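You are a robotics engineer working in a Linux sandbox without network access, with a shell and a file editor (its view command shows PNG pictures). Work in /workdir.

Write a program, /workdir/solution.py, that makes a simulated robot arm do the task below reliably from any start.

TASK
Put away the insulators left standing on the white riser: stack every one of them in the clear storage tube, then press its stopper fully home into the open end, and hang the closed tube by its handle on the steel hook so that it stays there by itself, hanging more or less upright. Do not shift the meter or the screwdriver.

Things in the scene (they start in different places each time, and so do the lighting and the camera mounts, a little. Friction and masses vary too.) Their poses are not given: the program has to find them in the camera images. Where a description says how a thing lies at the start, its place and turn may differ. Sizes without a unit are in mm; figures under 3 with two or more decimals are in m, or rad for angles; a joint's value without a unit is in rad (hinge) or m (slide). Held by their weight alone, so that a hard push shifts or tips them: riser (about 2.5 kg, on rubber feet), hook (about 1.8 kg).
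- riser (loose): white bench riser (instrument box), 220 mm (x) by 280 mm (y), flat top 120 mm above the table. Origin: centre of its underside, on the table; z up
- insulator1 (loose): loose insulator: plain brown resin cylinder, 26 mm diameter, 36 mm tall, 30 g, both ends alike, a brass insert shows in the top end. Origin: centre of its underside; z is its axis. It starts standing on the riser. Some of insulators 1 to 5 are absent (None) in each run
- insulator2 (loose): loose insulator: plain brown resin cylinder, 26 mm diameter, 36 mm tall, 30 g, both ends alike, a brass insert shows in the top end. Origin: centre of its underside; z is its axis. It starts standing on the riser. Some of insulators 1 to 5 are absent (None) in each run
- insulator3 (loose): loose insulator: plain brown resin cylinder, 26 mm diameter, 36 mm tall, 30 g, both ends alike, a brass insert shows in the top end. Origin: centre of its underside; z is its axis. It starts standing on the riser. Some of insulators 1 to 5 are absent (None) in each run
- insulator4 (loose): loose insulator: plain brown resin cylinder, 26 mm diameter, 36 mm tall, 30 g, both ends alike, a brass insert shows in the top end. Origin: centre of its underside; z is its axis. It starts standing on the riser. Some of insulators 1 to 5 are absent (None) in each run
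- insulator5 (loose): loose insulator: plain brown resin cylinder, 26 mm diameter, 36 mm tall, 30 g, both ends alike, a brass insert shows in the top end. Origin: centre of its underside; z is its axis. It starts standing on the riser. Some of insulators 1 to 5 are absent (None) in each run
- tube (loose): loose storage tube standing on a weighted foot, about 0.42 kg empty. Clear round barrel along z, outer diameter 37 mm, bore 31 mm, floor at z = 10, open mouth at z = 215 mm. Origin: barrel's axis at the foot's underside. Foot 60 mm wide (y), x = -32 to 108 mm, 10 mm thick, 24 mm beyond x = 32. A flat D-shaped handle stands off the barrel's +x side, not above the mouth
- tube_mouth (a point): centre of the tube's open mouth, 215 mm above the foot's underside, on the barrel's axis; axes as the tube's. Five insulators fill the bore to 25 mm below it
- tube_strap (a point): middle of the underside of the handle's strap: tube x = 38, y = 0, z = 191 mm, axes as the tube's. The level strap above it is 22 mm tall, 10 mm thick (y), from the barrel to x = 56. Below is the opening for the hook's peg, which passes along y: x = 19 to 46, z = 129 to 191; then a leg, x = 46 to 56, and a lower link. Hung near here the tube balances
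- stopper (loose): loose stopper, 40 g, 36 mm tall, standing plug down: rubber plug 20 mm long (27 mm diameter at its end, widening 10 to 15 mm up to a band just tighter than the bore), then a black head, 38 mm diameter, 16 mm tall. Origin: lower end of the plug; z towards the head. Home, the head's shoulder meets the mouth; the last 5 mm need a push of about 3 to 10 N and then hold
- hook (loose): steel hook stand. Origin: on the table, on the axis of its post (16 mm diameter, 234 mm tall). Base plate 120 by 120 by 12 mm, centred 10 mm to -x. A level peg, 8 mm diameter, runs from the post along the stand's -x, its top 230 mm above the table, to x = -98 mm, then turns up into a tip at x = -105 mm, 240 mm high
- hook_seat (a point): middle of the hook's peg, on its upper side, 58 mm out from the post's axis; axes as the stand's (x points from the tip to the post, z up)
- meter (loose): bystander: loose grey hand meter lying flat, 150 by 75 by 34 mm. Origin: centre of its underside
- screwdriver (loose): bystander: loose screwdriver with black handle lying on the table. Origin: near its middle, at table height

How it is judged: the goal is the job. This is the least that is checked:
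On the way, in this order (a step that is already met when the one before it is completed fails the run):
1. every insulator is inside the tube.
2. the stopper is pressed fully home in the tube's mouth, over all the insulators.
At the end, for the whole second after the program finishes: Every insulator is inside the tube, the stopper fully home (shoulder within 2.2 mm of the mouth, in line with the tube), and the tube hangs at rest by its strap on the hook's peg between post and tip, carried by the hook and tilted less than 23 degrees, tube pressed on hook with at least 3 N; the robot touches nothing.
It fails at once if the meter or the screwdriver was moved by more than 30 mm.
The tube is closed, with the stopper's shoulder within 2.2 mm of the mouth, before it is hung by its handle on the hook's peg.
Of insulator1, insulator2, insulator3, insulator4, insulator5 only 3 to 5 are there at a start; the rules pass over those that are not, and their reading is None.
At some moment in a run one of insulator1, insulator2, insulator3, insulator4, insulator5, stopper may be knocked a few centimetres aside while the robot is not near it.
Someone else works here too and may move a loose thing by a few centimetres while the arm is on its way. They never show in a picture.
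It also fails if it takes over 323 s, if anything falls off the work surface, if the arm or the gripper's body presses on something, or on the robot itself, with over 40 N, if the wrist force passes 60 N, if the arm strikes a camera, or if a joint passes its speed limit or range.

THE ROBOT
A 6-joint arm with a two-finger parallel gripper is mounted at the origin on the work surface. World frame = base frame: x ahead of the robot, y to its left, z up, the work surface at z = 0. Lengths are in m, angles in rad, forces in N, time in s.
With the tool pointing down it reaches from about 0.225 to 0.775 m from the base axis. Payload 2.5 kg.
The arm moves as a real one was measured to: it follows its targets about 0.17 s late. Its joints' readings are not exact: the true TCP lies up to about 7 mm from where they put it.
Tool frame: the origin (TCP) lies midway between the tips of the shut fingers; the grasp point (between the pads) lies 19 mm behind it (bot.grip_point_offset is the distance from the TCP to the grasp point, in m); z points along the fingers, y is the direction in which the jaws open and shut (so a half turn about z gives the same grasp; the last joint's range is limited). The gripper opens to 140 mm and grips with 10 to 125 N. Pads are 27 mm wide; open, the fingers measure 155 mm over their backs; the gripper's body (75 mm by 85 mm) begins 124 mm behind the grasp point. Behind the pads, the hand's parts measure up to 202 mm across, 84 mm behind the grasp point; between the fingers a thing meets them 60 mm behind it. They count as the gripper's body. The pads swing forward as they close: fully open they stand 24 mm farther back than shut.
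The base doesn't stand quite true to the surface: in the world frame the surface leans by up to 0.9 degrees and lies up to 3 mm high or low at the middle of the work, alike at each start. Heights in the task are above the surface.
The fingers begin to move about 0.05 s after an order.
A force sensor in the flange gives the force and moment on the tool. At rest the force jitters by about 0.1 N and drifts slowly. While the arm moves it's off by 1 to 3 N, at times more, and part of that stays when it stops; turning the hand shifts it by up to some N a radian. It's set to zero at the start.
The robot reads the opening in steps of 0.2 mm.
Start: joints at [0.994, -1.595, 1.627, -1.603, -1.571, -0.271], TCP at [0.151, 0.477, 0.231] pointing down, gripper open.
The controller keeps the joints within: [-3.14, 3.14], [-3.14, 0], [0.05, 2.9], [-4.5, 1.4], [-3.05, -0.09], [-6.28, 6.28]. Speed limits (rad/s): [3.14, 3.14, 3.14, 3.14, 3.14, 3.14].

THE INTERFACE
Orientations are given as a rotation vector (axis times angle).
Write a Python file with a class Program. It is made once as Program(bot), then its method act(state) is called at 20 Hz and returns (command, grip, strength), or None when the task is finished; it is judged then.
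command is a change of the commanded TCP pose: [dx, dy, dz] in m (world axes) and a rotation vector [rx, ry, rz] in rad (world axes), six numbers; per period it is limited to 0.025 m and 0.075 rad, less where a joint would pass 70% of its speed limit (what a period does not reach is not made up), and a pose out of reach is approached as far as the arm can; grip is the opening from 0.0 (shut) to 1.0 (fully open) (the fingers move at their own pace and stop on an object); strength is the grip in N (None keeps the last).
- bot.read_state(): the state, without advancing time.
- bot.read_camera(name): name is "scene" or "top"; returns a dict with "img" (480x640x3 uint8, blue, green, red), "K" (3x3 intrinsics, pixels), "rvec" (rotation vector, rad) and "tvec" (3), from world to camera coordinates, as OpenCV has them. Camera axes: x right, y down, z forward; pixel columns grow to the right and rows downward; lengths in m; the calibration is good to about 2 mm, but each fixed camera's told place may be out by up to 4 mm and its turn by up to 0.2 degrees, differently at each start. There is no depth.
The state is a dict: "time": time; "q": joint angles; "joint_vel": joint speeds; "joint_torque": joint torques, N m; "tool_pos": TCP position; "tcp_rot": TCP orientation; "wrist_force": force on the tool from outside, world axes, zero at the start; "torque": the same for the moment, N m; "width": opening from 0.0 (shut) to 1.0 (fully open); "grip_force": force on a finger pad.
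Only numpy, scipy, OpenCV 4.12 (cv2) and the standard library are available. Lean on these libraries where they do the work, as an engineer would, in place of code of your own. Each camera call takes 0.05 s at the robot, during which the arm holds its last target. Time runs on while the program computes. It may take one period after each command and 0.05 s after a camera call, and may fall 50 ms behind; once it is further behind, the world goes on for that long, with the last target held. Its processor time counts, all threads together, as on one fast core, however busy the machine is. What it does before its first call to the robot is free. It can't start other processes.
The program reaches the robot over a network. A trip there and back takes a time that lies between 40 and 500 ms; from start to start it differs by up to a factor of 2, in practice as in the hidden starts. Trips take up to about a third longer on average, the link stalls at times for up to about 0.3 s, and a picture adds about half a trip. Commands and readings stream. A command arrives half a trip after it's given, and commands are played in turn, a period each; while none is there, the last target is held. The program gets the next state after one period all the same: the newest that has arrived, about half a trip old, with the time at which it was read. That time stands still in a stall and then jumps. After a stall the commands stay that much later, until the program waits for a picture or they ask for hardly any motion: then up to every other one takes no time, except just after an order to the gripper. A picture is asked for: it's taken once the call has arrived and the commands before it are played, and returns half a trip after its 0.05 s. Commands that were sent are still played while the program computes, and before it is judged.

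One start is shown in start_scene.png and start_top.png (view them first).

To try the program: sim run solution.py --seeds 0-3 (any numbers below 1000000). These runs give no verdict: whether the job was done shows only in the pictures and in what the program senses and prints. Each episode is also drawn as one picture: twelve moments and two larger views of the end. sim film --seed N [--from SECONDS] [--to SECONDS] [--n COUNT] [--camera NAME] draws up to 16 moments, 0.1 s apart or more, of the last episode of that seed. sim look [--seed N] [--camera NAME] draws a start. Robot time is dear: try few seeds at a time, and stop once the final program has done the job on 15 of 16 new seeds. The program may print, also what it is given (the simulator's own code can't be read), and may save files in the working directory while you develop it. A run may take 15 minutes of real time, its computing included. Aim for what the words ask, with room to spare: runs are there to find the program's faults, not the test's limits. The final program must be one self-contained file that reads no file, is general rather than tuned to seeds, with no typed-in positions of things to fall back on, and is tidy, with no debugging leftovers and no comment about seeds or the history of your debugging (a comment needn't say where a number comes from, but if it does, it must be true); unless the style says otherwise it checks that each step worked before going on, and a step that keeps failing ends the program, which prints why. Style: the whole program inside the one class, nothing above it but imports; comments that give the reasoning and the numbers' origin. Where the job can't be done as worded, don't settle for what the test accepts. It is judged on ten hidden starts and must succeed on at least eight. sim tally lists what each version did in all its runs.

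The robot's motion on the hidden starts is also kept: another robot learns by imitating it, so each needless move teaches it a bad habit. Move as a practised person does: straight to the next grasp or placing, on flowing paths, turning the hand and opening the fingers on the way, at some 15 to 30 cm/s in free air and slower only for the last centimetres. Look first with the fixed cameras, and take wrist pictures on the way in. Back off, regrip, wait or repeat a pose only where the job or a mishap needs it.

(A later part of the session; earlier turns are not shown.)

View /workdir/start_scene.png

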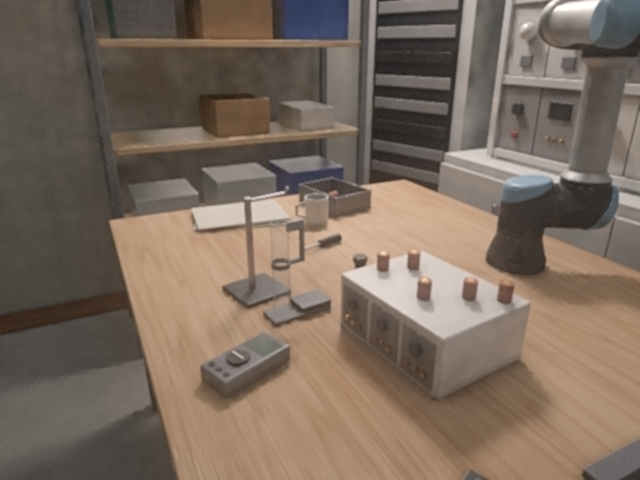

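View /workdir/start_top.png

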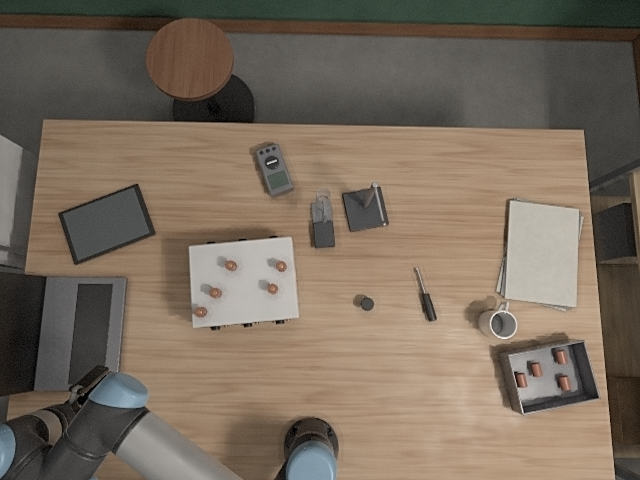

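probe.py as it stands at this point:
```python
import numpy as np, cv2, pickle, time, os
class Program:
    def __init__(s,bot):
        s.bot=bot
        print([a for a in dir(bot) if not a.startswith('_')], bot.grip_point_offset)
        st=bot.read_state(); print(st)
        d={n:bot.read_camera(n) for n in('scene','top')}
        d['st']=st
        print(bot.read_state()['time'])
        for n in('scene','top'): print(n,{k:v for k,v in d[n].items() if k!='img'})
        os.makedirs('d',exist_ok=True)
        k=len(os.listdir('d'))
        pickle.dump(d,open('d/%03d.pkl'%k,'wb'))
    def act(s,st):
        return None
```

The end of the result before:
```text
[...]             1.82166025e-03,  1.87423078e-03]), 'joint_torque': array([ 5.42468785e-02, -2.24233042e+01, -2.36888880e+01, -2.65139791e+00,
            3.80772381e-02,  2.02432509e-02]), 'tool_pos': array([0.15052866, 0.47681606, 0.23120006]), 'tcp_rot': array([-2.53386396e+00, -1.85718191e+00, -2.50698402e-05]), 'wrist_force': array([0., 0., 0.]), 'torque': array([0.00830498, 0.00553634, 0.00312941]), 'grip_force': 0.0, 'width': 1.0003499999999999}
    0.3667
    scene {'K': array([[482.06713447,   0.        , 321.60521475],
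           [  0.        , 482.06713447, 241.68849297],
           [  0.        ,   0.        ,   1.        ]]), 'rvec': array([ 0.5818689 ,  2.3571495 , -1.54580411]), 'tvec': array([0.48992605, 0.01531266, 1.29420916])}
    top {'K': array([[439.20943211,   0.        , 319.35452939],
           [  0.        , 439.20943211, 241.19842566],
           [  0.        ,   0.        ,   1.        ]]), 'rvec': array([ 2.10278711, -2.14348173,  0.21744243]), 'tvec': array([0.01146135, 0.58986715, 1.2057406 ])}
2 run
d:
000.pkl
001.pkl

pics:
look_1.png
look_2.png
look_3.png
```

```bash
cd /workdir; sim run probe.py --seeds 2-23 | grep -c ran; cat > v.py <<'E'
import pickle,cv2,numpy as np
D=[pickle.load(open('d/%03d.pkl'%k,'rb')) for k in range(24)]
for n,(x0,x1,y0,y1) in (('top',(150,490,110,380)),('scene',(170,570,140,420))):
  for b in range(2):
    ims=[cv2.resize(d[n]['img'][y0:y1,x0:x1],None,fx=1.4,fy=1.4,interpolation=cv2.INTER_CUBIC) for d in D[b*12:b*12+12]]
    cv2.imwrite(f'pics/m_{n}{b}.png',np.vstack([np.hstack(ims[i*4:i*4+4]) for i in range(3)]))
for n in('top','scene'):
  for d in D[:6]:
    R=cv2.Rodrigues(d[n]['rvec'])[0]; print(n,-R.T@d[n]['tvec'],R[2])
E
python3 v.py
```

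View /workdir/pics/m_top0.png

View /workdir/pics/m_scene0.png

```text
22
top [0.34553588 0.01424237 1.29703011] [ 0.19348575 -0.01115136 -0.98103971]
top [0.36060361 0.00418093 1.27451356] [ 0.18551057 -0.01352805 -0.98254914]
top [0.36846753 0.0152791  1.30146214] [ 1.59202526e-01  5.42350127e-04 -9.87245796e-01]
top [0.35520733 0.03218638 1.29992652] [ 0.18820314 -0.03557062 -0.98148577]
top [0.34617505 0.00147663 1.30143222] [ 0.19481377  0.00472214 -0.98082888]
top [0.3544643  0.02664413 1.28825783] [ 0.18100417 -0.02941888 -0.98304223]
scene [0.98294511 0.8174098  0.52999951] [-0.42659931 -0.81187622 -0.39858504]
scene [0.98096019 0.83980016 0.56621593] [-0.40883766 -0.81239553 -0.41577069]
scene [0.99949971 0.82833397 0.55525033] [-0.41362962 -0.81409195 -0.40763321]
scene [1.00092854 0.84421327 0.55395091] [-0.40760471 -0.82006408 -0.40168807]
scene [0.99728821 0.85399917 0.55289774] [-0.43221259 -0.8111612  -0.39396673]
scene [0.98635809 0.82618833 0.55307632] [-0.40073979 -0.82631239 -0.3957467 ]
```

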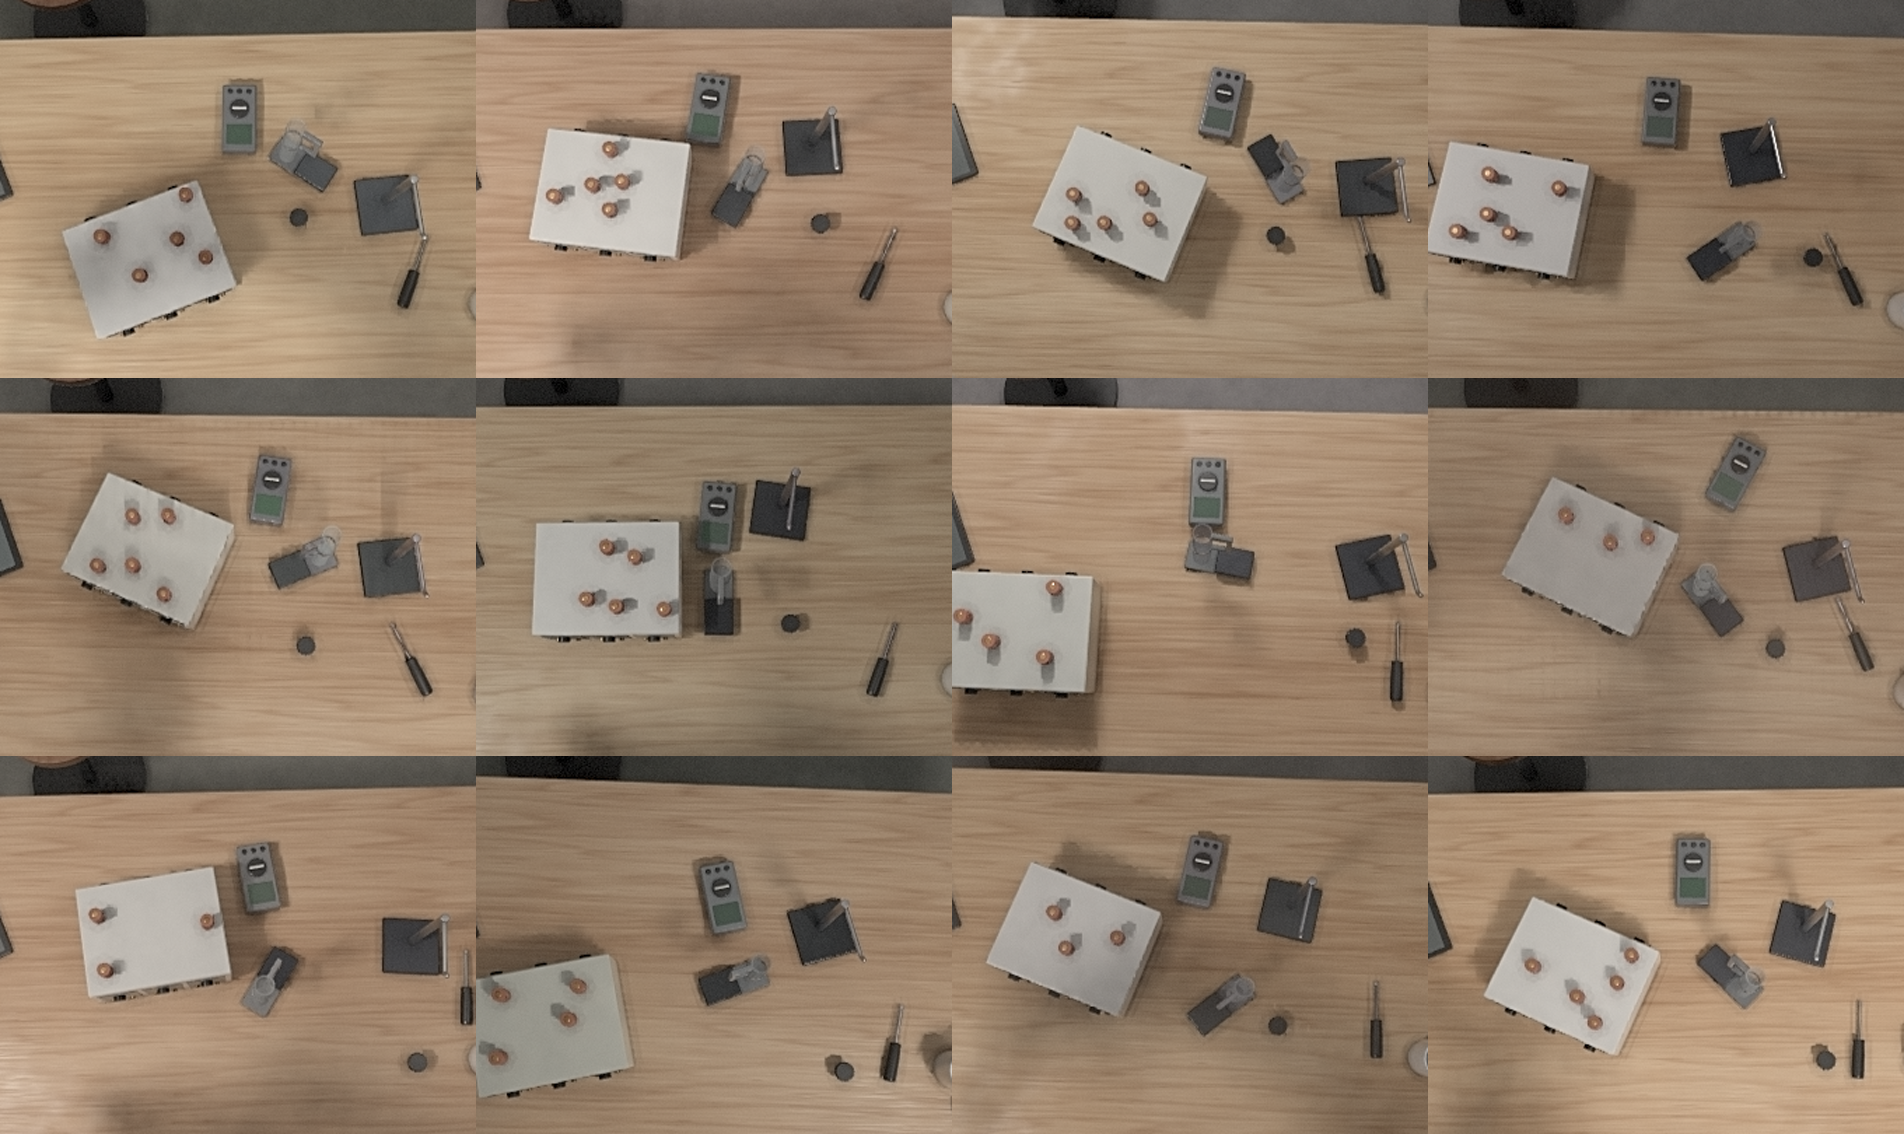

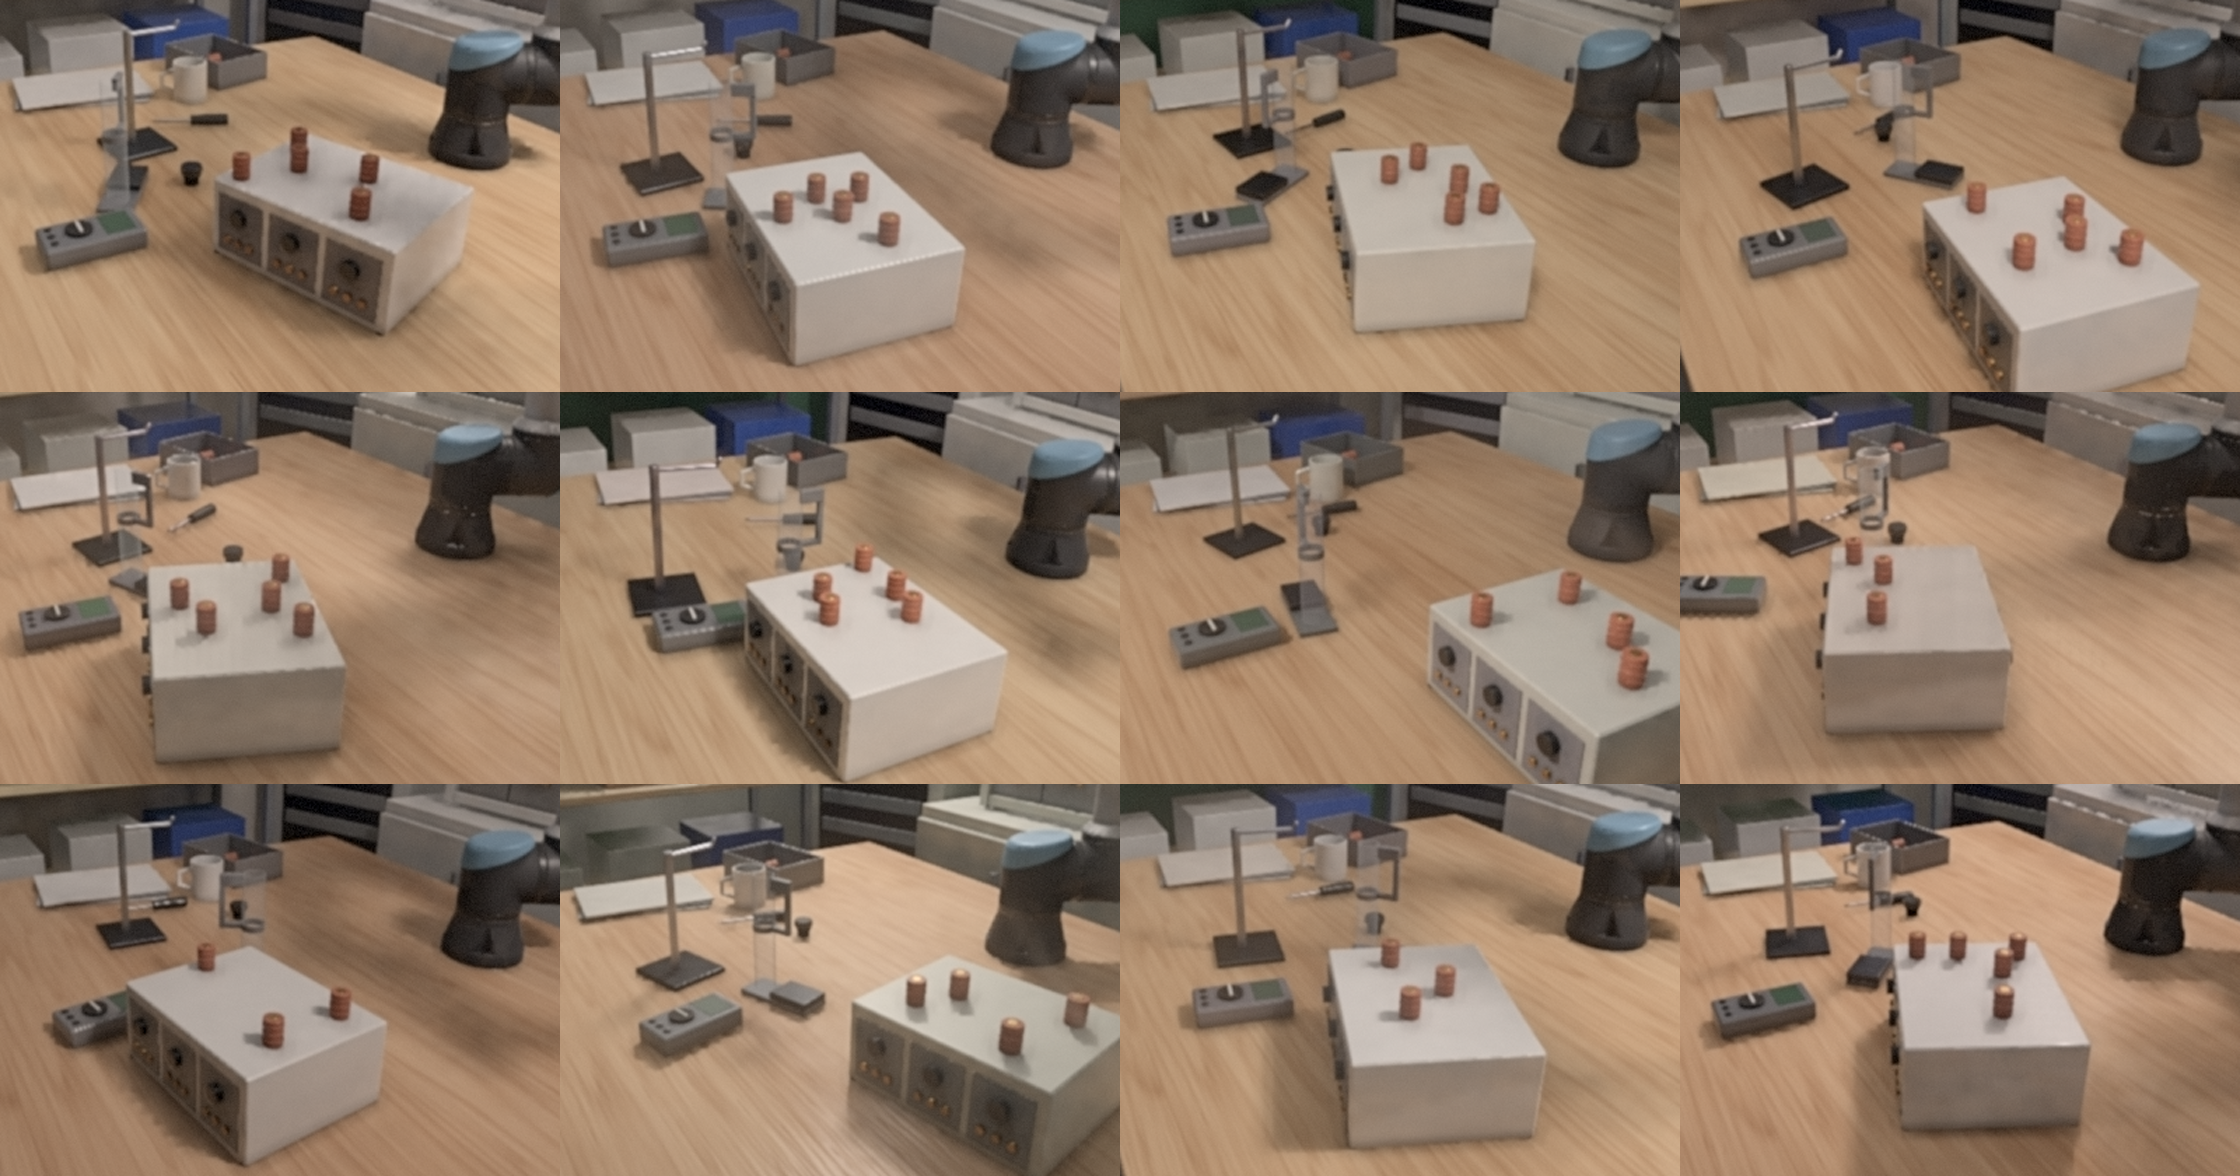

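View /workdir/pics/m_top1.png

```bash
cd /workdir; cat > v2.py <<'E'
import pickle,cv2,numpy as np
D=[pickle.load(open('d/%03d.pkl'%k,'rb')) for k in range(24)]
rows=[]
for k in (3,9):
  a=cv2.resize(D[k]['top']['img'][160:320,290:450],None,fx=6,fy=6,interpolation=cv2.INTER_CUBIC)
  b=cv2.resize(D[k]['scene']['img'][160:320,220:380],None,fx=6,fy=6,interpolation=cv2.INTER_CUBIC)
  rows.append(np.hstack([a,b]))
cv2.imwrite('pics/z.png',np.vstack(rows))
E
python3 v2.py
```

View /workdir/pics/z.png

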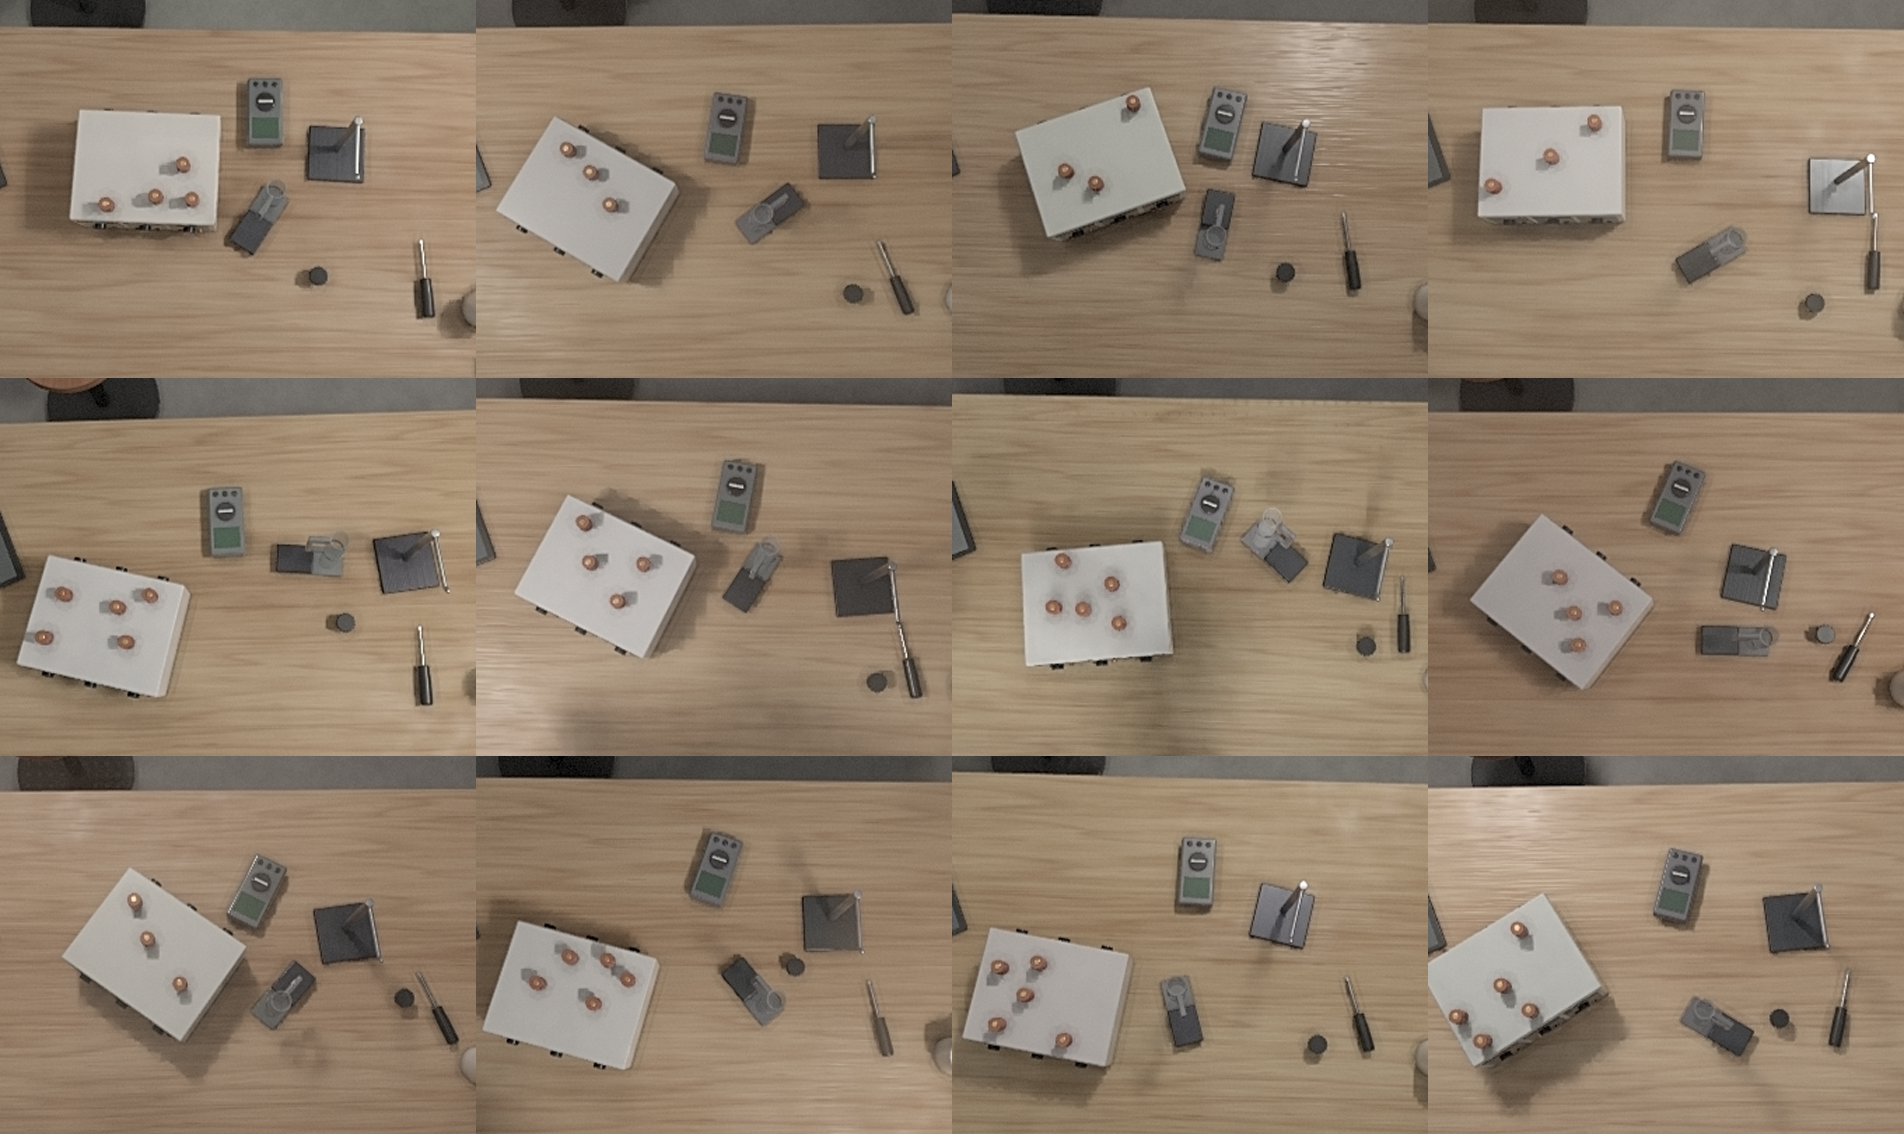

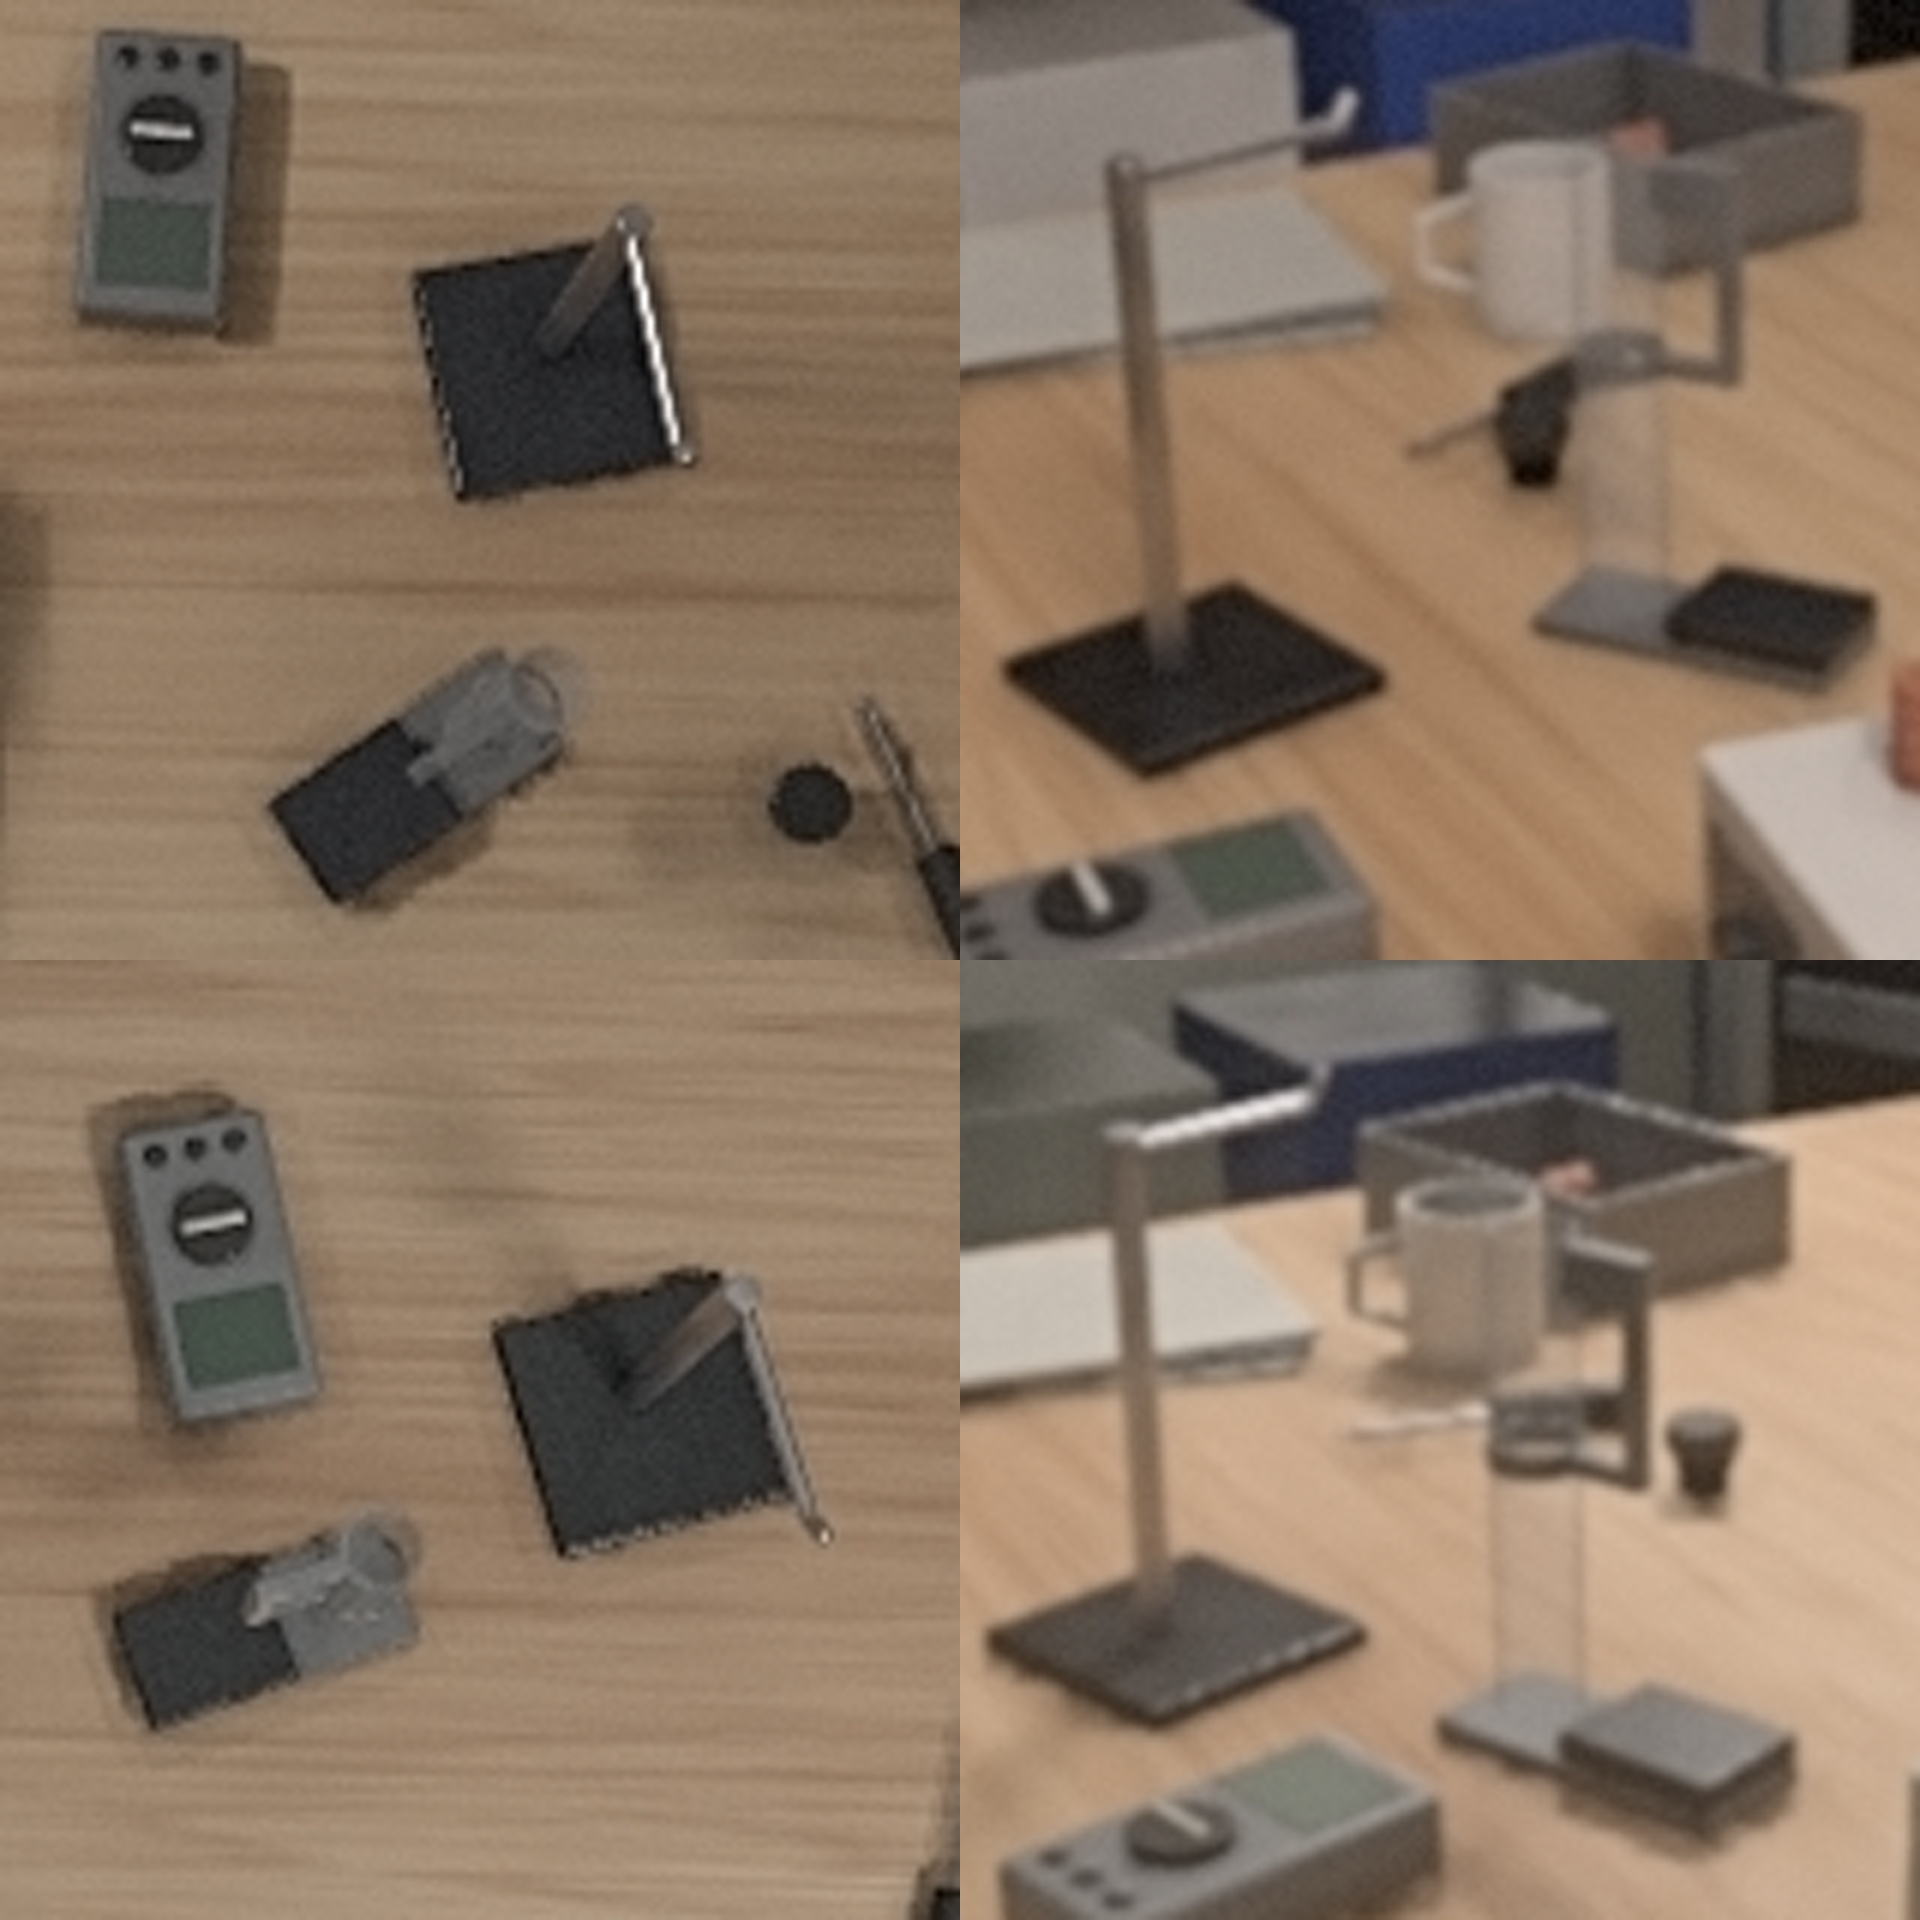

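```bash
cd /workdir; cat > vis.py <<'E'
import numpy as np, cv2, pickle, itertools, time
from scipy.spatial.transform import Rotation as Rot
mm=1e-3
def box(*a): return ('box',np.array(a[0::2])*mm,np.array(a[1::2])*mm)
def cyl(r,z0,z1,kind='cyl'): return (kind,r*mm,z0*mm,z1*mm)
SH=dict(
 riser=[box(-110,110,-140,140,4,120)],
 tube=[box(-32,108,-30,30,0,10),box(32,108,-30,30,10,24),box(18,56,-5,5,191,213),box(46,56,-5,5,129,191),box(19,56,-5,5,121,129),cyl(18.5,10,215,'clear'),cyl(20,121,129,'clear')],
 hook=[box(-70,50,-60,60,0,12),cyl(8,12,234),('rod',4*mm,np.array([-8,0,226])*mm,np.array([-98,0,226])*mm)],
 ins=[cyl(13,0,36)],
 stopper=[cyl(19,20,36),cyl(14,0,20)],
)
def rz(a):
    c,s=np.cos(a),np.sin(a); return np.array([[c,-s,0],[s,c,0],[0,0,1]])
class View:
    def __init__(s,d,Rs=np.eye(3),ts=np.zeros(3)):
        s.img=d['img']; s.K=d['K']; R=cv2.Rodrigues(d['rvec'])[0]
        s.R=R@Rs; s.t=R@ts+d['tvec']; s.c=-s.R.T@s.t
        f=cv2.GaussianBlur(s.img.astype(np.float32),(0,0),0.6)
        s.gx=cv2.Scharr(f,-1,1,0,scale=1/32); s.gy=cv2.Scharr(f,-1,0,1,scale=1/32)
    def proj(s,P):
        q=(P@s.R.T+s.t)@s.K.T; return q[...,:2]/q[...,2:]
    def back(s,uv,z):
        d=np.concatenate([uv,np.ones_like(uv[...,:1])],-1)@np.linalg.inv(s.K).T@s.R
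        return s.c+d*((z-s.c[2])/d[...,2:])
def hit_box(P,eye,lo,hi):
    d=eye-P+1e-12; a=(lo+3e-4-P)/d; b=(hi-3e-4-P)/d
    return np.minimum(a,b).max(1).clip(0)<np.maximum(a,b).min(1)
def edges(shape,eye,step=0.012):
    out=[]
    def line(a,b):
        n=max(1,round(np.linalg.norm(b-a)/step)); p=np.linspace(a,b,n+1); out.append(np.stack([p[:-1],p[1:]],1))
    for k,*a in shape:
        if k=='box':
            C=np.array(list(itertools.product(*zip(*a))))
            for i in range(8):
                for b in(1,2,4):
                    if not i&b: line(C[i],C[i|b])
        elif k=='rod':
            r,p,q=a; n=np.cross(q-p,eye-p); n*=r/np.linalg.norm(n)
            line(p+n,q+n); line(p-n,q-n)
        else:
            r,z0,z1=a; az=np.arctan2(eye[1],eye[0])
            t=az-np.pi/2+np.linspace(0,2*np.pi,13); ring=np.c_[r*np.cos(t),r*np.sin(t),0*t]
            for i in(0,6): line(ring[i]+[0,0,z0],ring[i]+[0,0,z1])
            ring*=1.025
            for z,n in((z1,12),(z0,6)): out.append(np.stack([ring[:n],ring[1:n+1]],1)+[0,0,z])
    E=np.concatenate(out); m=E.mean(1); ok=np.ones(len(E),bool)
    for k,*a in shape:
        if k=='box': ok&=~hit_box(m,eye,*a)
        if k=='cyl':
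            r,z0,z1=a; d=eye-m; d/=np.linalg.norm(d,axis=1)[:,None]
            p=m[:,None]+d[:,None]*np.arange(.002,.06,.003)[:,None]
            ok&=~((np.hypot(p[...,0],p[...,1])<r-.001)&(p[...,2]>z0)&(p[...,2]<z1)).any(1)
    return E[ok]
def place(E,poses):
    c,s=np.cos(poses[:,3])[:,None,None],np.sin(poses[:,3])[:,None,None]
    return np.stack([c*E[...,0]-s*E[...,1],s*E[...,0]+c*E[...,1],E[...,2]+0*c],-1)+poses[:,None,None,:3]
def model(v,name,pose,occ=()):
    E=edges(SH[name],rz(-pose[3])@(v.c-pose[:3]))
    W=place(E,pose[None])[0]
    ok=np.ones(len(E),bool)
    for n,p in occ:
        R=rz(p[3]); ok&=~hit_box((W.mean(1)-p[:3])@R,(v.c-p[:3])@R,*SH[n][0][1:])
    return E[ok]
def score(v,E,poses,full=False):
    uv=v.proj(place(E,poses)).astype(np.float32)
    d=uv[:,:,1]-uv[:,:,0]; L=np.linalg.norm(d,axis=-1)+1e-6; d/=L[...,None]
    gx=gy=0
    for f in(.25,.75):
        p=uv[:,:,0]*(1-f)+uv[:,:,1]*f
        gx=gx+cv2.remap(v.gx,p,None,cv2.INTER_CUBIC)/2; gy=gy+cv2.remap(v.gy,p,None,cv2.INTER_CUBIC)/2
    n=np.linalg.norm(gx*d[...,1:]-gy*d[...,:1],axis=-1); t=np.linalg.norm(gx*d[...,:1]+gy*d[...,1:],axis=-1)
    r=np.log1p(np.maximum(n-t,0)/8)
    if full: return r,L
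    return (r*L).sum(1)
def fit(vs,name,pose,steps,occ=(),rounds=5):
    pose=np.array(pose,float); steps=np.array(steps,float)
    G=np.array(list(itertools.product(*[(-2,-1,0,1,2) if s else (0,) for s in steps])))
    for it in range(rounds):
        if it<2: Es=[model(v,name,pose,occ) for v in vs]
        P=pose+G*steps; sc=sum(score(v,E,P) for v,E in zip(vs,Es)); pose=P[sc.argmax()]; steps=steps/2
    r=[score(v,E,pose[None],True) for v,E in zip(vs,Es)]
    return pose,[float((a*L).sum()/L.sum()) for a,L in r]
X0,X1,Y0,Y1,RES=.2,.9,-.5,.6,.003
def plan(v,z):
    g=np.stack(np.meshgrid(np.arange(X0,X1,RES),np.arange(Y0,Y1,RES)),-1)
    uv=v.proj(np.concatenate([g,np.full_like(g[...,:1],z)],-1)).astype(np.float32)
    return cv2.remap(v.img,uv,None,cv2.INTER_LINEAR).astype(np.float32)
def greyness(im):
    im=cv2.GaussianBlur(im,(0,0),.8); s=(im[...,2]-im[...,0])/(im.sum(-1)+20); w=np.median(s)
    return np.clip((0.8*w-s)/(0.3*w),0,1)
def match(m,inside,angles,n=3,margin=.012):
    N=int(max(np.abs(inside))*1.42/RES+margin/RES)+2
    g=np.stack(np.meshgrid(*[np.arange(-N,N+1)*RES]*2),-1); best=np.full(m.shape,-9.,np.float32); arg=np.zeros(m.shape)
    for a in angles:
        p=g@rz(a)[:2,:2]; d=np.linalg.norm(p,axis=-1)-inside[0] if len(inside)==1 else (np.abs(p)-inside).max(-1)
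        i=d<0; o=(d>.002)&(d<margin+.002)
        r=cv2.filter2D(m,-1,(i/i.sum()-o/o.sum()).astype(np.float32)); arg[r>best]=a; best=np.maximum(best,r)
    out=[]
    for _ in range(n):
        i,j=np.unravel_index(best.argmax(),best.shape); out.append((X0+j*RES,Y0+i*RES,arg[i,j],best[i,j])); cv2.circle(best,(int(j),int(i)),12,-9,-1)
    return out
def draw(v,items,S=5):
    im=cv2.resize(v.img,None,fx=S,fy=S,interpolation=cv2.INTER_CUBIC)
    for n,p,occ in items:
        for e in v.proj(place(model(v,n,p,occ),p[None])[0]):
            e=((e+.5)*S-.5)*16; cv2.line(im,tuple(e[0].astype(int)),tuple(e[1].astype(int)),(0,255,0),1,cv2.LINE_AA,4)
    return im
def survey(T,S):
    o={}
    im=plan(T,.12); g=greyness(im); br=im[...,0]/np.median(im[...,0])
    x,y,a,s=match((g*(br>1.1)).astype(np.float32),(.11,.14),np.radians(np.arange(-90,90,6)),1)[0]
    o['riser'],q=fit([T],'riser',[x,y,0,a],[.003,.003,0,.025])
    occ=[('riser',o['riser'])]
    red=(im[...,2]-im[...,1])/(im.sum(-1)+20)
    g=greyness(plan(T,.015))
    for n,half,off,angs in(('hook',(.06,.06),-.01,np.arange(0,90,6)),('tube',(.07,.03),.038,np.arange(0,180,6))):
        c=[]
        for x,y,a,s in match(g,half,np.radians(angs)):
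            for k in range(4 if n=='hook' else 2):
                b=a+k*(np.pi/2 if n=='hook' else np.pi)
                p,q=fit([T],n,[x-off*np.cos(b),y-off*np.sin(b),0,b],[.003,.003,0,.04],occ,3)
                c.append((q[0]*s,q[0],s,p))
        c.sort(key=lambda c:-c[0]); print(n,[np.round(k[:3],2).tolist() for k in c[:3]],end=' ')
        o[n]=fit([T],n,c[0][3],[.001,.001,0,.01],occ,4)[0]
    c=match(greyness(plan(T,.03)),(.019,),[0]); print(np.round([k[3] for k in c],2))
    o['stopper']=fit([T],'stopper',[c[0][0],c[0][1],0,0],[.002,.002,0,0])[0]
    im=cv2.GaussianBlur(plan(T,.14),(0,0),1); red=(im[...,2]-im[...,1])/(im.sum(-1)+20)
    n,l,st,ce=cv2.connectedComponentsWithStats((red>.095).astype(np.uint8)); o['ins']=[]
    for k in range(1,n):
        p=np.array([X0+ce[k][0]*RES,Y0+ce[k][1]*RES,.12,0]); r=(p-o['riser'])[:3]@rz(o['riser'][3])
        if st[k,4]>15 and abs(r[0])<.11 and abs(r[1])<.14: o['ins'].append(fit([T],'ins',p,[.002,.002,0,0])[0])
    return o
if __name__=='__main__':
    O=[]
    for k in range(24):
        d=pickle.load(open('d/%03d.pkl'%k,'rb')); T=View(d['top']); S=View(d['scene'])
        t=time.time(); o=survey(T,S); O.append(o); print(k,round(time.time()-t,2),len(o['ins']),{n:np.round(o[n][[0,1,3]],3).tolist() for n in('riser','tube','hook','stopper')})
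    pickle.dump(O,open('O.pkl','wb'))
E
OMP_NUM_THREADS=1 python3 vis.py
```

```text
hook [[1.19, 1.44, 0.82], [0.93, 1.13, 0.82], [0.91, 1.11, 0.82]] tube [[0.66, 0.85, 0.77], [0.46, 0.75, 0.62], [0.46, 0.6, 0.77]] [0.52 0.49 0.48]
0 4.4 4 {'riser': [0.438, 0.174, 0.349], 'tube': [0.664, -0.109, 4.1], 'hook': [0.559, -0.312, 0.091], 'stopper': [0.523, -0.125, 0.0]}
hook [[1.49, 1.67, 0.89], [1.28, 1.43, 0.89], [1.19, 1.34, 0.89]] tube [[0.64, 0.73, 0.88], [0.53, 0.61, 0.88], [0.35, 0.57, 0.61]] [0.61 0.53 0.47]
1 4.35 0 {'riser': [0.567, 0.185, -0.122], 'tube': [0.614, -0.087, 2.605], 'hook': [0.689, -0.221, 0.035], 'stopper': [0.513, -0.229, 0.0]}
hook [[1.11, 1.33, 0.84], [0.94, 1.13, 0.84], [0.94, 1.12, 0.84]] tube [[0.76, 1.0, 0.76], [0.65, 0.85, 0.76], [0.3, 0.5, 0.59]] [0.73 0.48 0.48]
2 4.42 0 {'riser': [0.522, 0.15, -0.366], 'tube': [0.581, -0.183, 0.534], 'hook': [0.589, -0.359, 0.098], 'stopper': [0.346, -0.495, 0.0]}
hook [[1.44, 1.6, 0.9], [1.11, 1.24, 0.9], [1.08, 1.2, 0.9]] tube [[0.87, 1.0, 0.87], [0.63, 0.72, 0.87], [0.36, 0.59, 0.61]] [0.52 0.5  0.47]
3 4.2 1 {'riser': [0.53, 0.293, -0.161], 'tube': [0.485, -0.162, 2.192], 'hook': [0.679, -0.197, 0.183], 'stopper': [0.358, -0.501, 0.0]}
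hook [[1.22, 1.45, 0.84], [0.98, 1.17, 0.84], [0.97, 1.16, 0.84]] tube [[0.72, 0.93, 0.78], [0.5, 0.64, 0.78], [0.43, 0.68, 0.63]] [0.61 0.52 0.52]
4 4.31 3 {'riser': [0.61, 0.186, -0.395], 'tube': [0.616, -0.165, 1.996], 'hook': [0.606, -0.313, 0.111], 'stopper': [0.426, -0.134, 0.0]}
hook [[1.32, 1.52, 0.87], [1.13, 1.29, 0.87], [1.1, 1.26, 0.87]] tube [[0.95, 1.07, 0.89], [0.65, 0.73, 0.89], [0.31, 0.49, 0.64]] [0.57 0.54 0.48]
5 3.79 1 {'riser': [0.541, 0.196, -0.003], 'tube': [0.544, -0.019, 3.15], 'hook': [0.713, -0.157, -0.17], 'stopper': [0.456, 0.079, 0.0]}
hook [[1.27, 1.44, 0.88], [1.06, 1.2, 0.88], [1.05, 1.19, 0.88]] tube [[0.69, 0.89, 0.78], [0.54, 0.7, 0.78], [0.38, 0.67, 0.57]] [0.8  0.58 0.48]
6 4.12 2 {'riser': [0.435, 0.337, -0.016], 'tube': [0.611, -0.01, 4.515], 'hook': [0.607, -0.362, 0.226], 'stopper': [0.352, -0.501, 0.0]}
hook [[0.92, 1.25, 0.73], [0.76, 1.03, 0.73], [0.75, 1.03, 0.73]] tube [[0.73, 0.87, 0.84], [0.51, 0.61, 0.84], [0.4, 0.67, 0.6]] [0.54 0.48 0.48]
7 4.26 0 {'riser': [0.597, 0.132, -0.428], 'tube': [0.548, -0.086, 3.814], 'hook': [0.602, -0.331, 0.227], 'stopper': [0.577, -0.096, 0.0]}
hook [[1.08, 1.46, 0.74], [0.89, 1.2, 0.74], [0.86, 1.17, 0.74]] tube [[0.8, 0.86, 0.92], [0.69, 0.74, 0.92], [0.5, 0.77, 0.65]] [0.72 0.48 0.48]
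8 3.78 1 {'riser': [0.608, 0.162, 0.145], 'tube': [0.485, -0.048, 5.686], 'hook': [0.596, -0.376, -0.088], 'stopper': [0.342, -0.364, 0.0]}
hook [[1.23, 1.42, 0.87], [1.01, 1.16, 0.87], [0.99, 1.15, 0.87]] tube [[0.85, 0.93, 0.91], [0.64, 0.71, 0.91], [0.42, 0.68, 0.61]] [0.69 0.51 0.48]
9 3.73 3 {'riser': [0.409, 0.294, 0.22], 'tube': [0.521, -0.102, 1.912], 'hook': [0.632, -0.248, 0.288], 'stopper': [0.331, -0.29, 0.0]}
hook [[1.19, 1.39, 0.85], [1.03, 1.2, 0.85], [0.94, 1.09, 0.85]] tube [[0.82, 0.97, 0.85], [0.65, 0.77, 0.85], [0.38, 0.64, 0.6]] [0.59 0.49 0.48]
10 4.27 0 {'riser': [0.556, 0.21, -0.353], 'tube': [0.463, -0.115, 2.27], 'hook': [0.654, -0.233, 6.065], 'stopper': [0.328, -0.498, 0.0]}
hook [[1.44, 1.67, 0.86], [1.21, 1.41, 0.86], [1.14, 1.32, 0.86]] tube [[0.8, 0.97, 0.82], [0.7, 0.85, 0.82], [0.39, 0.66, 0.59]] [0.61 0.5  0.49]
11 4.35 0 {'riser': [0.512, 0.194, -0.424], 'tube': [0.491, -0.151, 0.795], 'hook': [0.619, -0.285, 6.002], 'stopper': [0.342, -0.314, 0.0]}
hook [[1.46, 1.59, 0.92], [1.18, 1.28, 0.92], [1.08, 1.18, 0.92]] tube [[0.69, 0.77, 0.9], [0.58, 0.64, 0.9], [0.36, 0.59, 0.61]] [0.65 0.5  0.49]
12 4.3 0 {'riser': [0.61, 0.167, -0.033], 'tube': [0.558, -0.078, 2.617], 'hook': [0.674, -0.222, -0.045], 'stopper': [0.404, -0.176, 0.0]}
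hook [[1.31, 1.45, 0.9], [1.06, 1.18, 0.9], [0.98, 1.09, 0.9]] tube [[0.67, 0.74, 0.91], [0.61, 0.68, 0.91], [0.42, 0.66, 0.63]] [0.54 0.48 0.47]
13 4.32 0 {'riser': [0.55, 0.249, -0.524], 'tube': [0.504, -0.086, 5.312], 'hook': [0.669, -0.285, -0.024], 'stopper': [0.355, -0.501, 0.0]}
hook [[1.23, 1.42, 0.87], [1.02, 1.18, 0.87], [0.92, 1.06, 0.87]] tube [[0.83, 0.89, 0.94], [0.79, 0.84, 0.94], [0.37, 0.63, 0.59]] [0.64 0.56 0.52]
14 4.28 0 {'riser': [0.599, 0.166, 0.359], 'tube': [0.451, -0.055, 6.094], 'hook': [0.653, -0.212, 6.086], 'stopper': [0.756, 0.091, 0.0]}
hook [[1.21, 1.53, 0.79], [1.01, 1.28, 0.79], [0.95, 1.2, 0.79]] tube [[0.73, 0.83, 0.88], [0.53, 0.61, 0.88], [0.51, 0.78, 0.65]] [0.5  0.49 0.48]
15 4.5 1 {'riser': [0.607, 0.24, 0.031], 'tube': [0.455, -0.114, 2.131], 'hook': [0.594, -0.35, -0.002], 'stopper': [0.34, -0.293, 0.0]}
hook [[0.97, 1.3, 0.75], [0.84, 1.13, 0.75], [0.83, 1.11, 0.75]] tube [[0.73, 0.94, 0.78], [0.55, 0.71, 0.78], [0.47, 0.74, 0.64]] [0.72 0.48 0.48]
16 4.27 1 {'riser': [0.473, 0.272, -0.245], 'tube': [0.608, -0.18, 1.509], 'hook': [0.61, -0.346, 0.109], 'stopper': [0.474, -0.208, 0.0]}
hook [[1.23, 1.5, 0.82], [0.98, 1.2, 0.82], [0.98, 1.19, 0.82]] tube [[0.67, 0.8, 0.84], [0.55, 0.65, 0.84], [0.39, 0.65, 0.6]] [0.49 0.48 0.48]
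17 3.97 0 {'riser': [0.539, 0.226, -0.438], 'tube': [0.586, -0.08, 2.627], 'hook': [0.548, -0.293, 0.097], 'stopper': [0.342, -0.315, 0.0]}
hook [[1.19, 1.3, 0.91], [0.98, 1.08, 0.91], [0.96, 1.05, 0.91]] tube [[0.62, 0.81, 0.76], [0.47, 0.62, 0.76], [0.34, 0.58, 0.58]] [0.64 0.56 0.49]
18 4.07 2 {'riser': [0.473, 0.192, 0.113], 'tube': [0.628, -0.139, 3.962], 'hook': [0.582, -0.341, 6.052], 'stopper': [0.404, -0.352, 0.0]}
hook [[1.47, 1.63, 0.9], [1.08, 1.19, 0.9], [1.06, 1.17, 0.9]] tube [[0.8, 0.9, 0.89], [0.64, 0.71, 0.89], [0.38, 0.63, 0.61]] [0.87 0.48 0.47]
19 3.86 0 {'riser': [0.514, 0.189, -0.652], 'tube': [0.44, -0.193, 1.551], 'hook': [0.587, -0.201, 6.064], 'stopper': [0.457, -0.344, 0.0]}
hook [[1.22, 1.36, 0.9], [1.0, 1.1, 0.9], [0.98, 1.09, 0.9]] tube [[0.79, 0.84, 0.94], [0.68, 0.72, 0.94], [0.41, 0.67, 0.61]] [0.59 0.51 0.47]
20 4.22 0 {'riser': [0.571, 0.143, -0.625], 'tube': [0.466, -0.086, 5.546], 'hook': [0.634, -0.248, 0.116], 'stopper': [0.359, -0.499, 0.0]}
hook [[1.04, 1.16, 0.89], [0.91, 1.02, 0.89], [0.83, 0.93, 0.89]] tube [[0.78, 0.89, 0.87], [0.64, 0.74, 0.87], [0.35, 0.59, 0.59]] [0.49 0.49 0.48]
21 3.81 5 {'riser': [0.462, 0.253, -0.269], 'tube': [0.447, -0.128, 0.676], 'hook': [0.633, -0.276, 0.025], 'stopper': [0.524, -0.195, 0.0]}
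hook [[1.23, 1.38, 0.89], [1.04, 1.17, 0.89], [0.97, 1.08, 0.89]] tube [[0.9, 0.97, 0.93], [0.72, 0.78, 0.93], [0.43, 0.72, 0.6]] [0.6  0.48 0.47]
22 4.15 3 {'riser': [0.446, 0.269, -0.175], 'tube': [0.463, 0.02, 3.423], 'hook': [0.643, -0.205, 6.064], 'stopper': [0.362, -0.274, 0.0]}
hook [[1.26, 1.39, 0.9], [1.05, 1.17, 0.9], [1.01, 1.12, 0.9]] tube [[0.92, 0.99, 0.92], [0.85, 0.92, 0.92], [0.39, 0.66, 0.59]] [0.76 0.6  0.49]
23 3.83 1 {'riser': [0.503, 0.308, 0.56], 'tube': [0.435, -0.059, 4.166], 'hook': [0.641, -0.26, 0.077], 'stopper': [0.348, -0.495, 0.0]}
```

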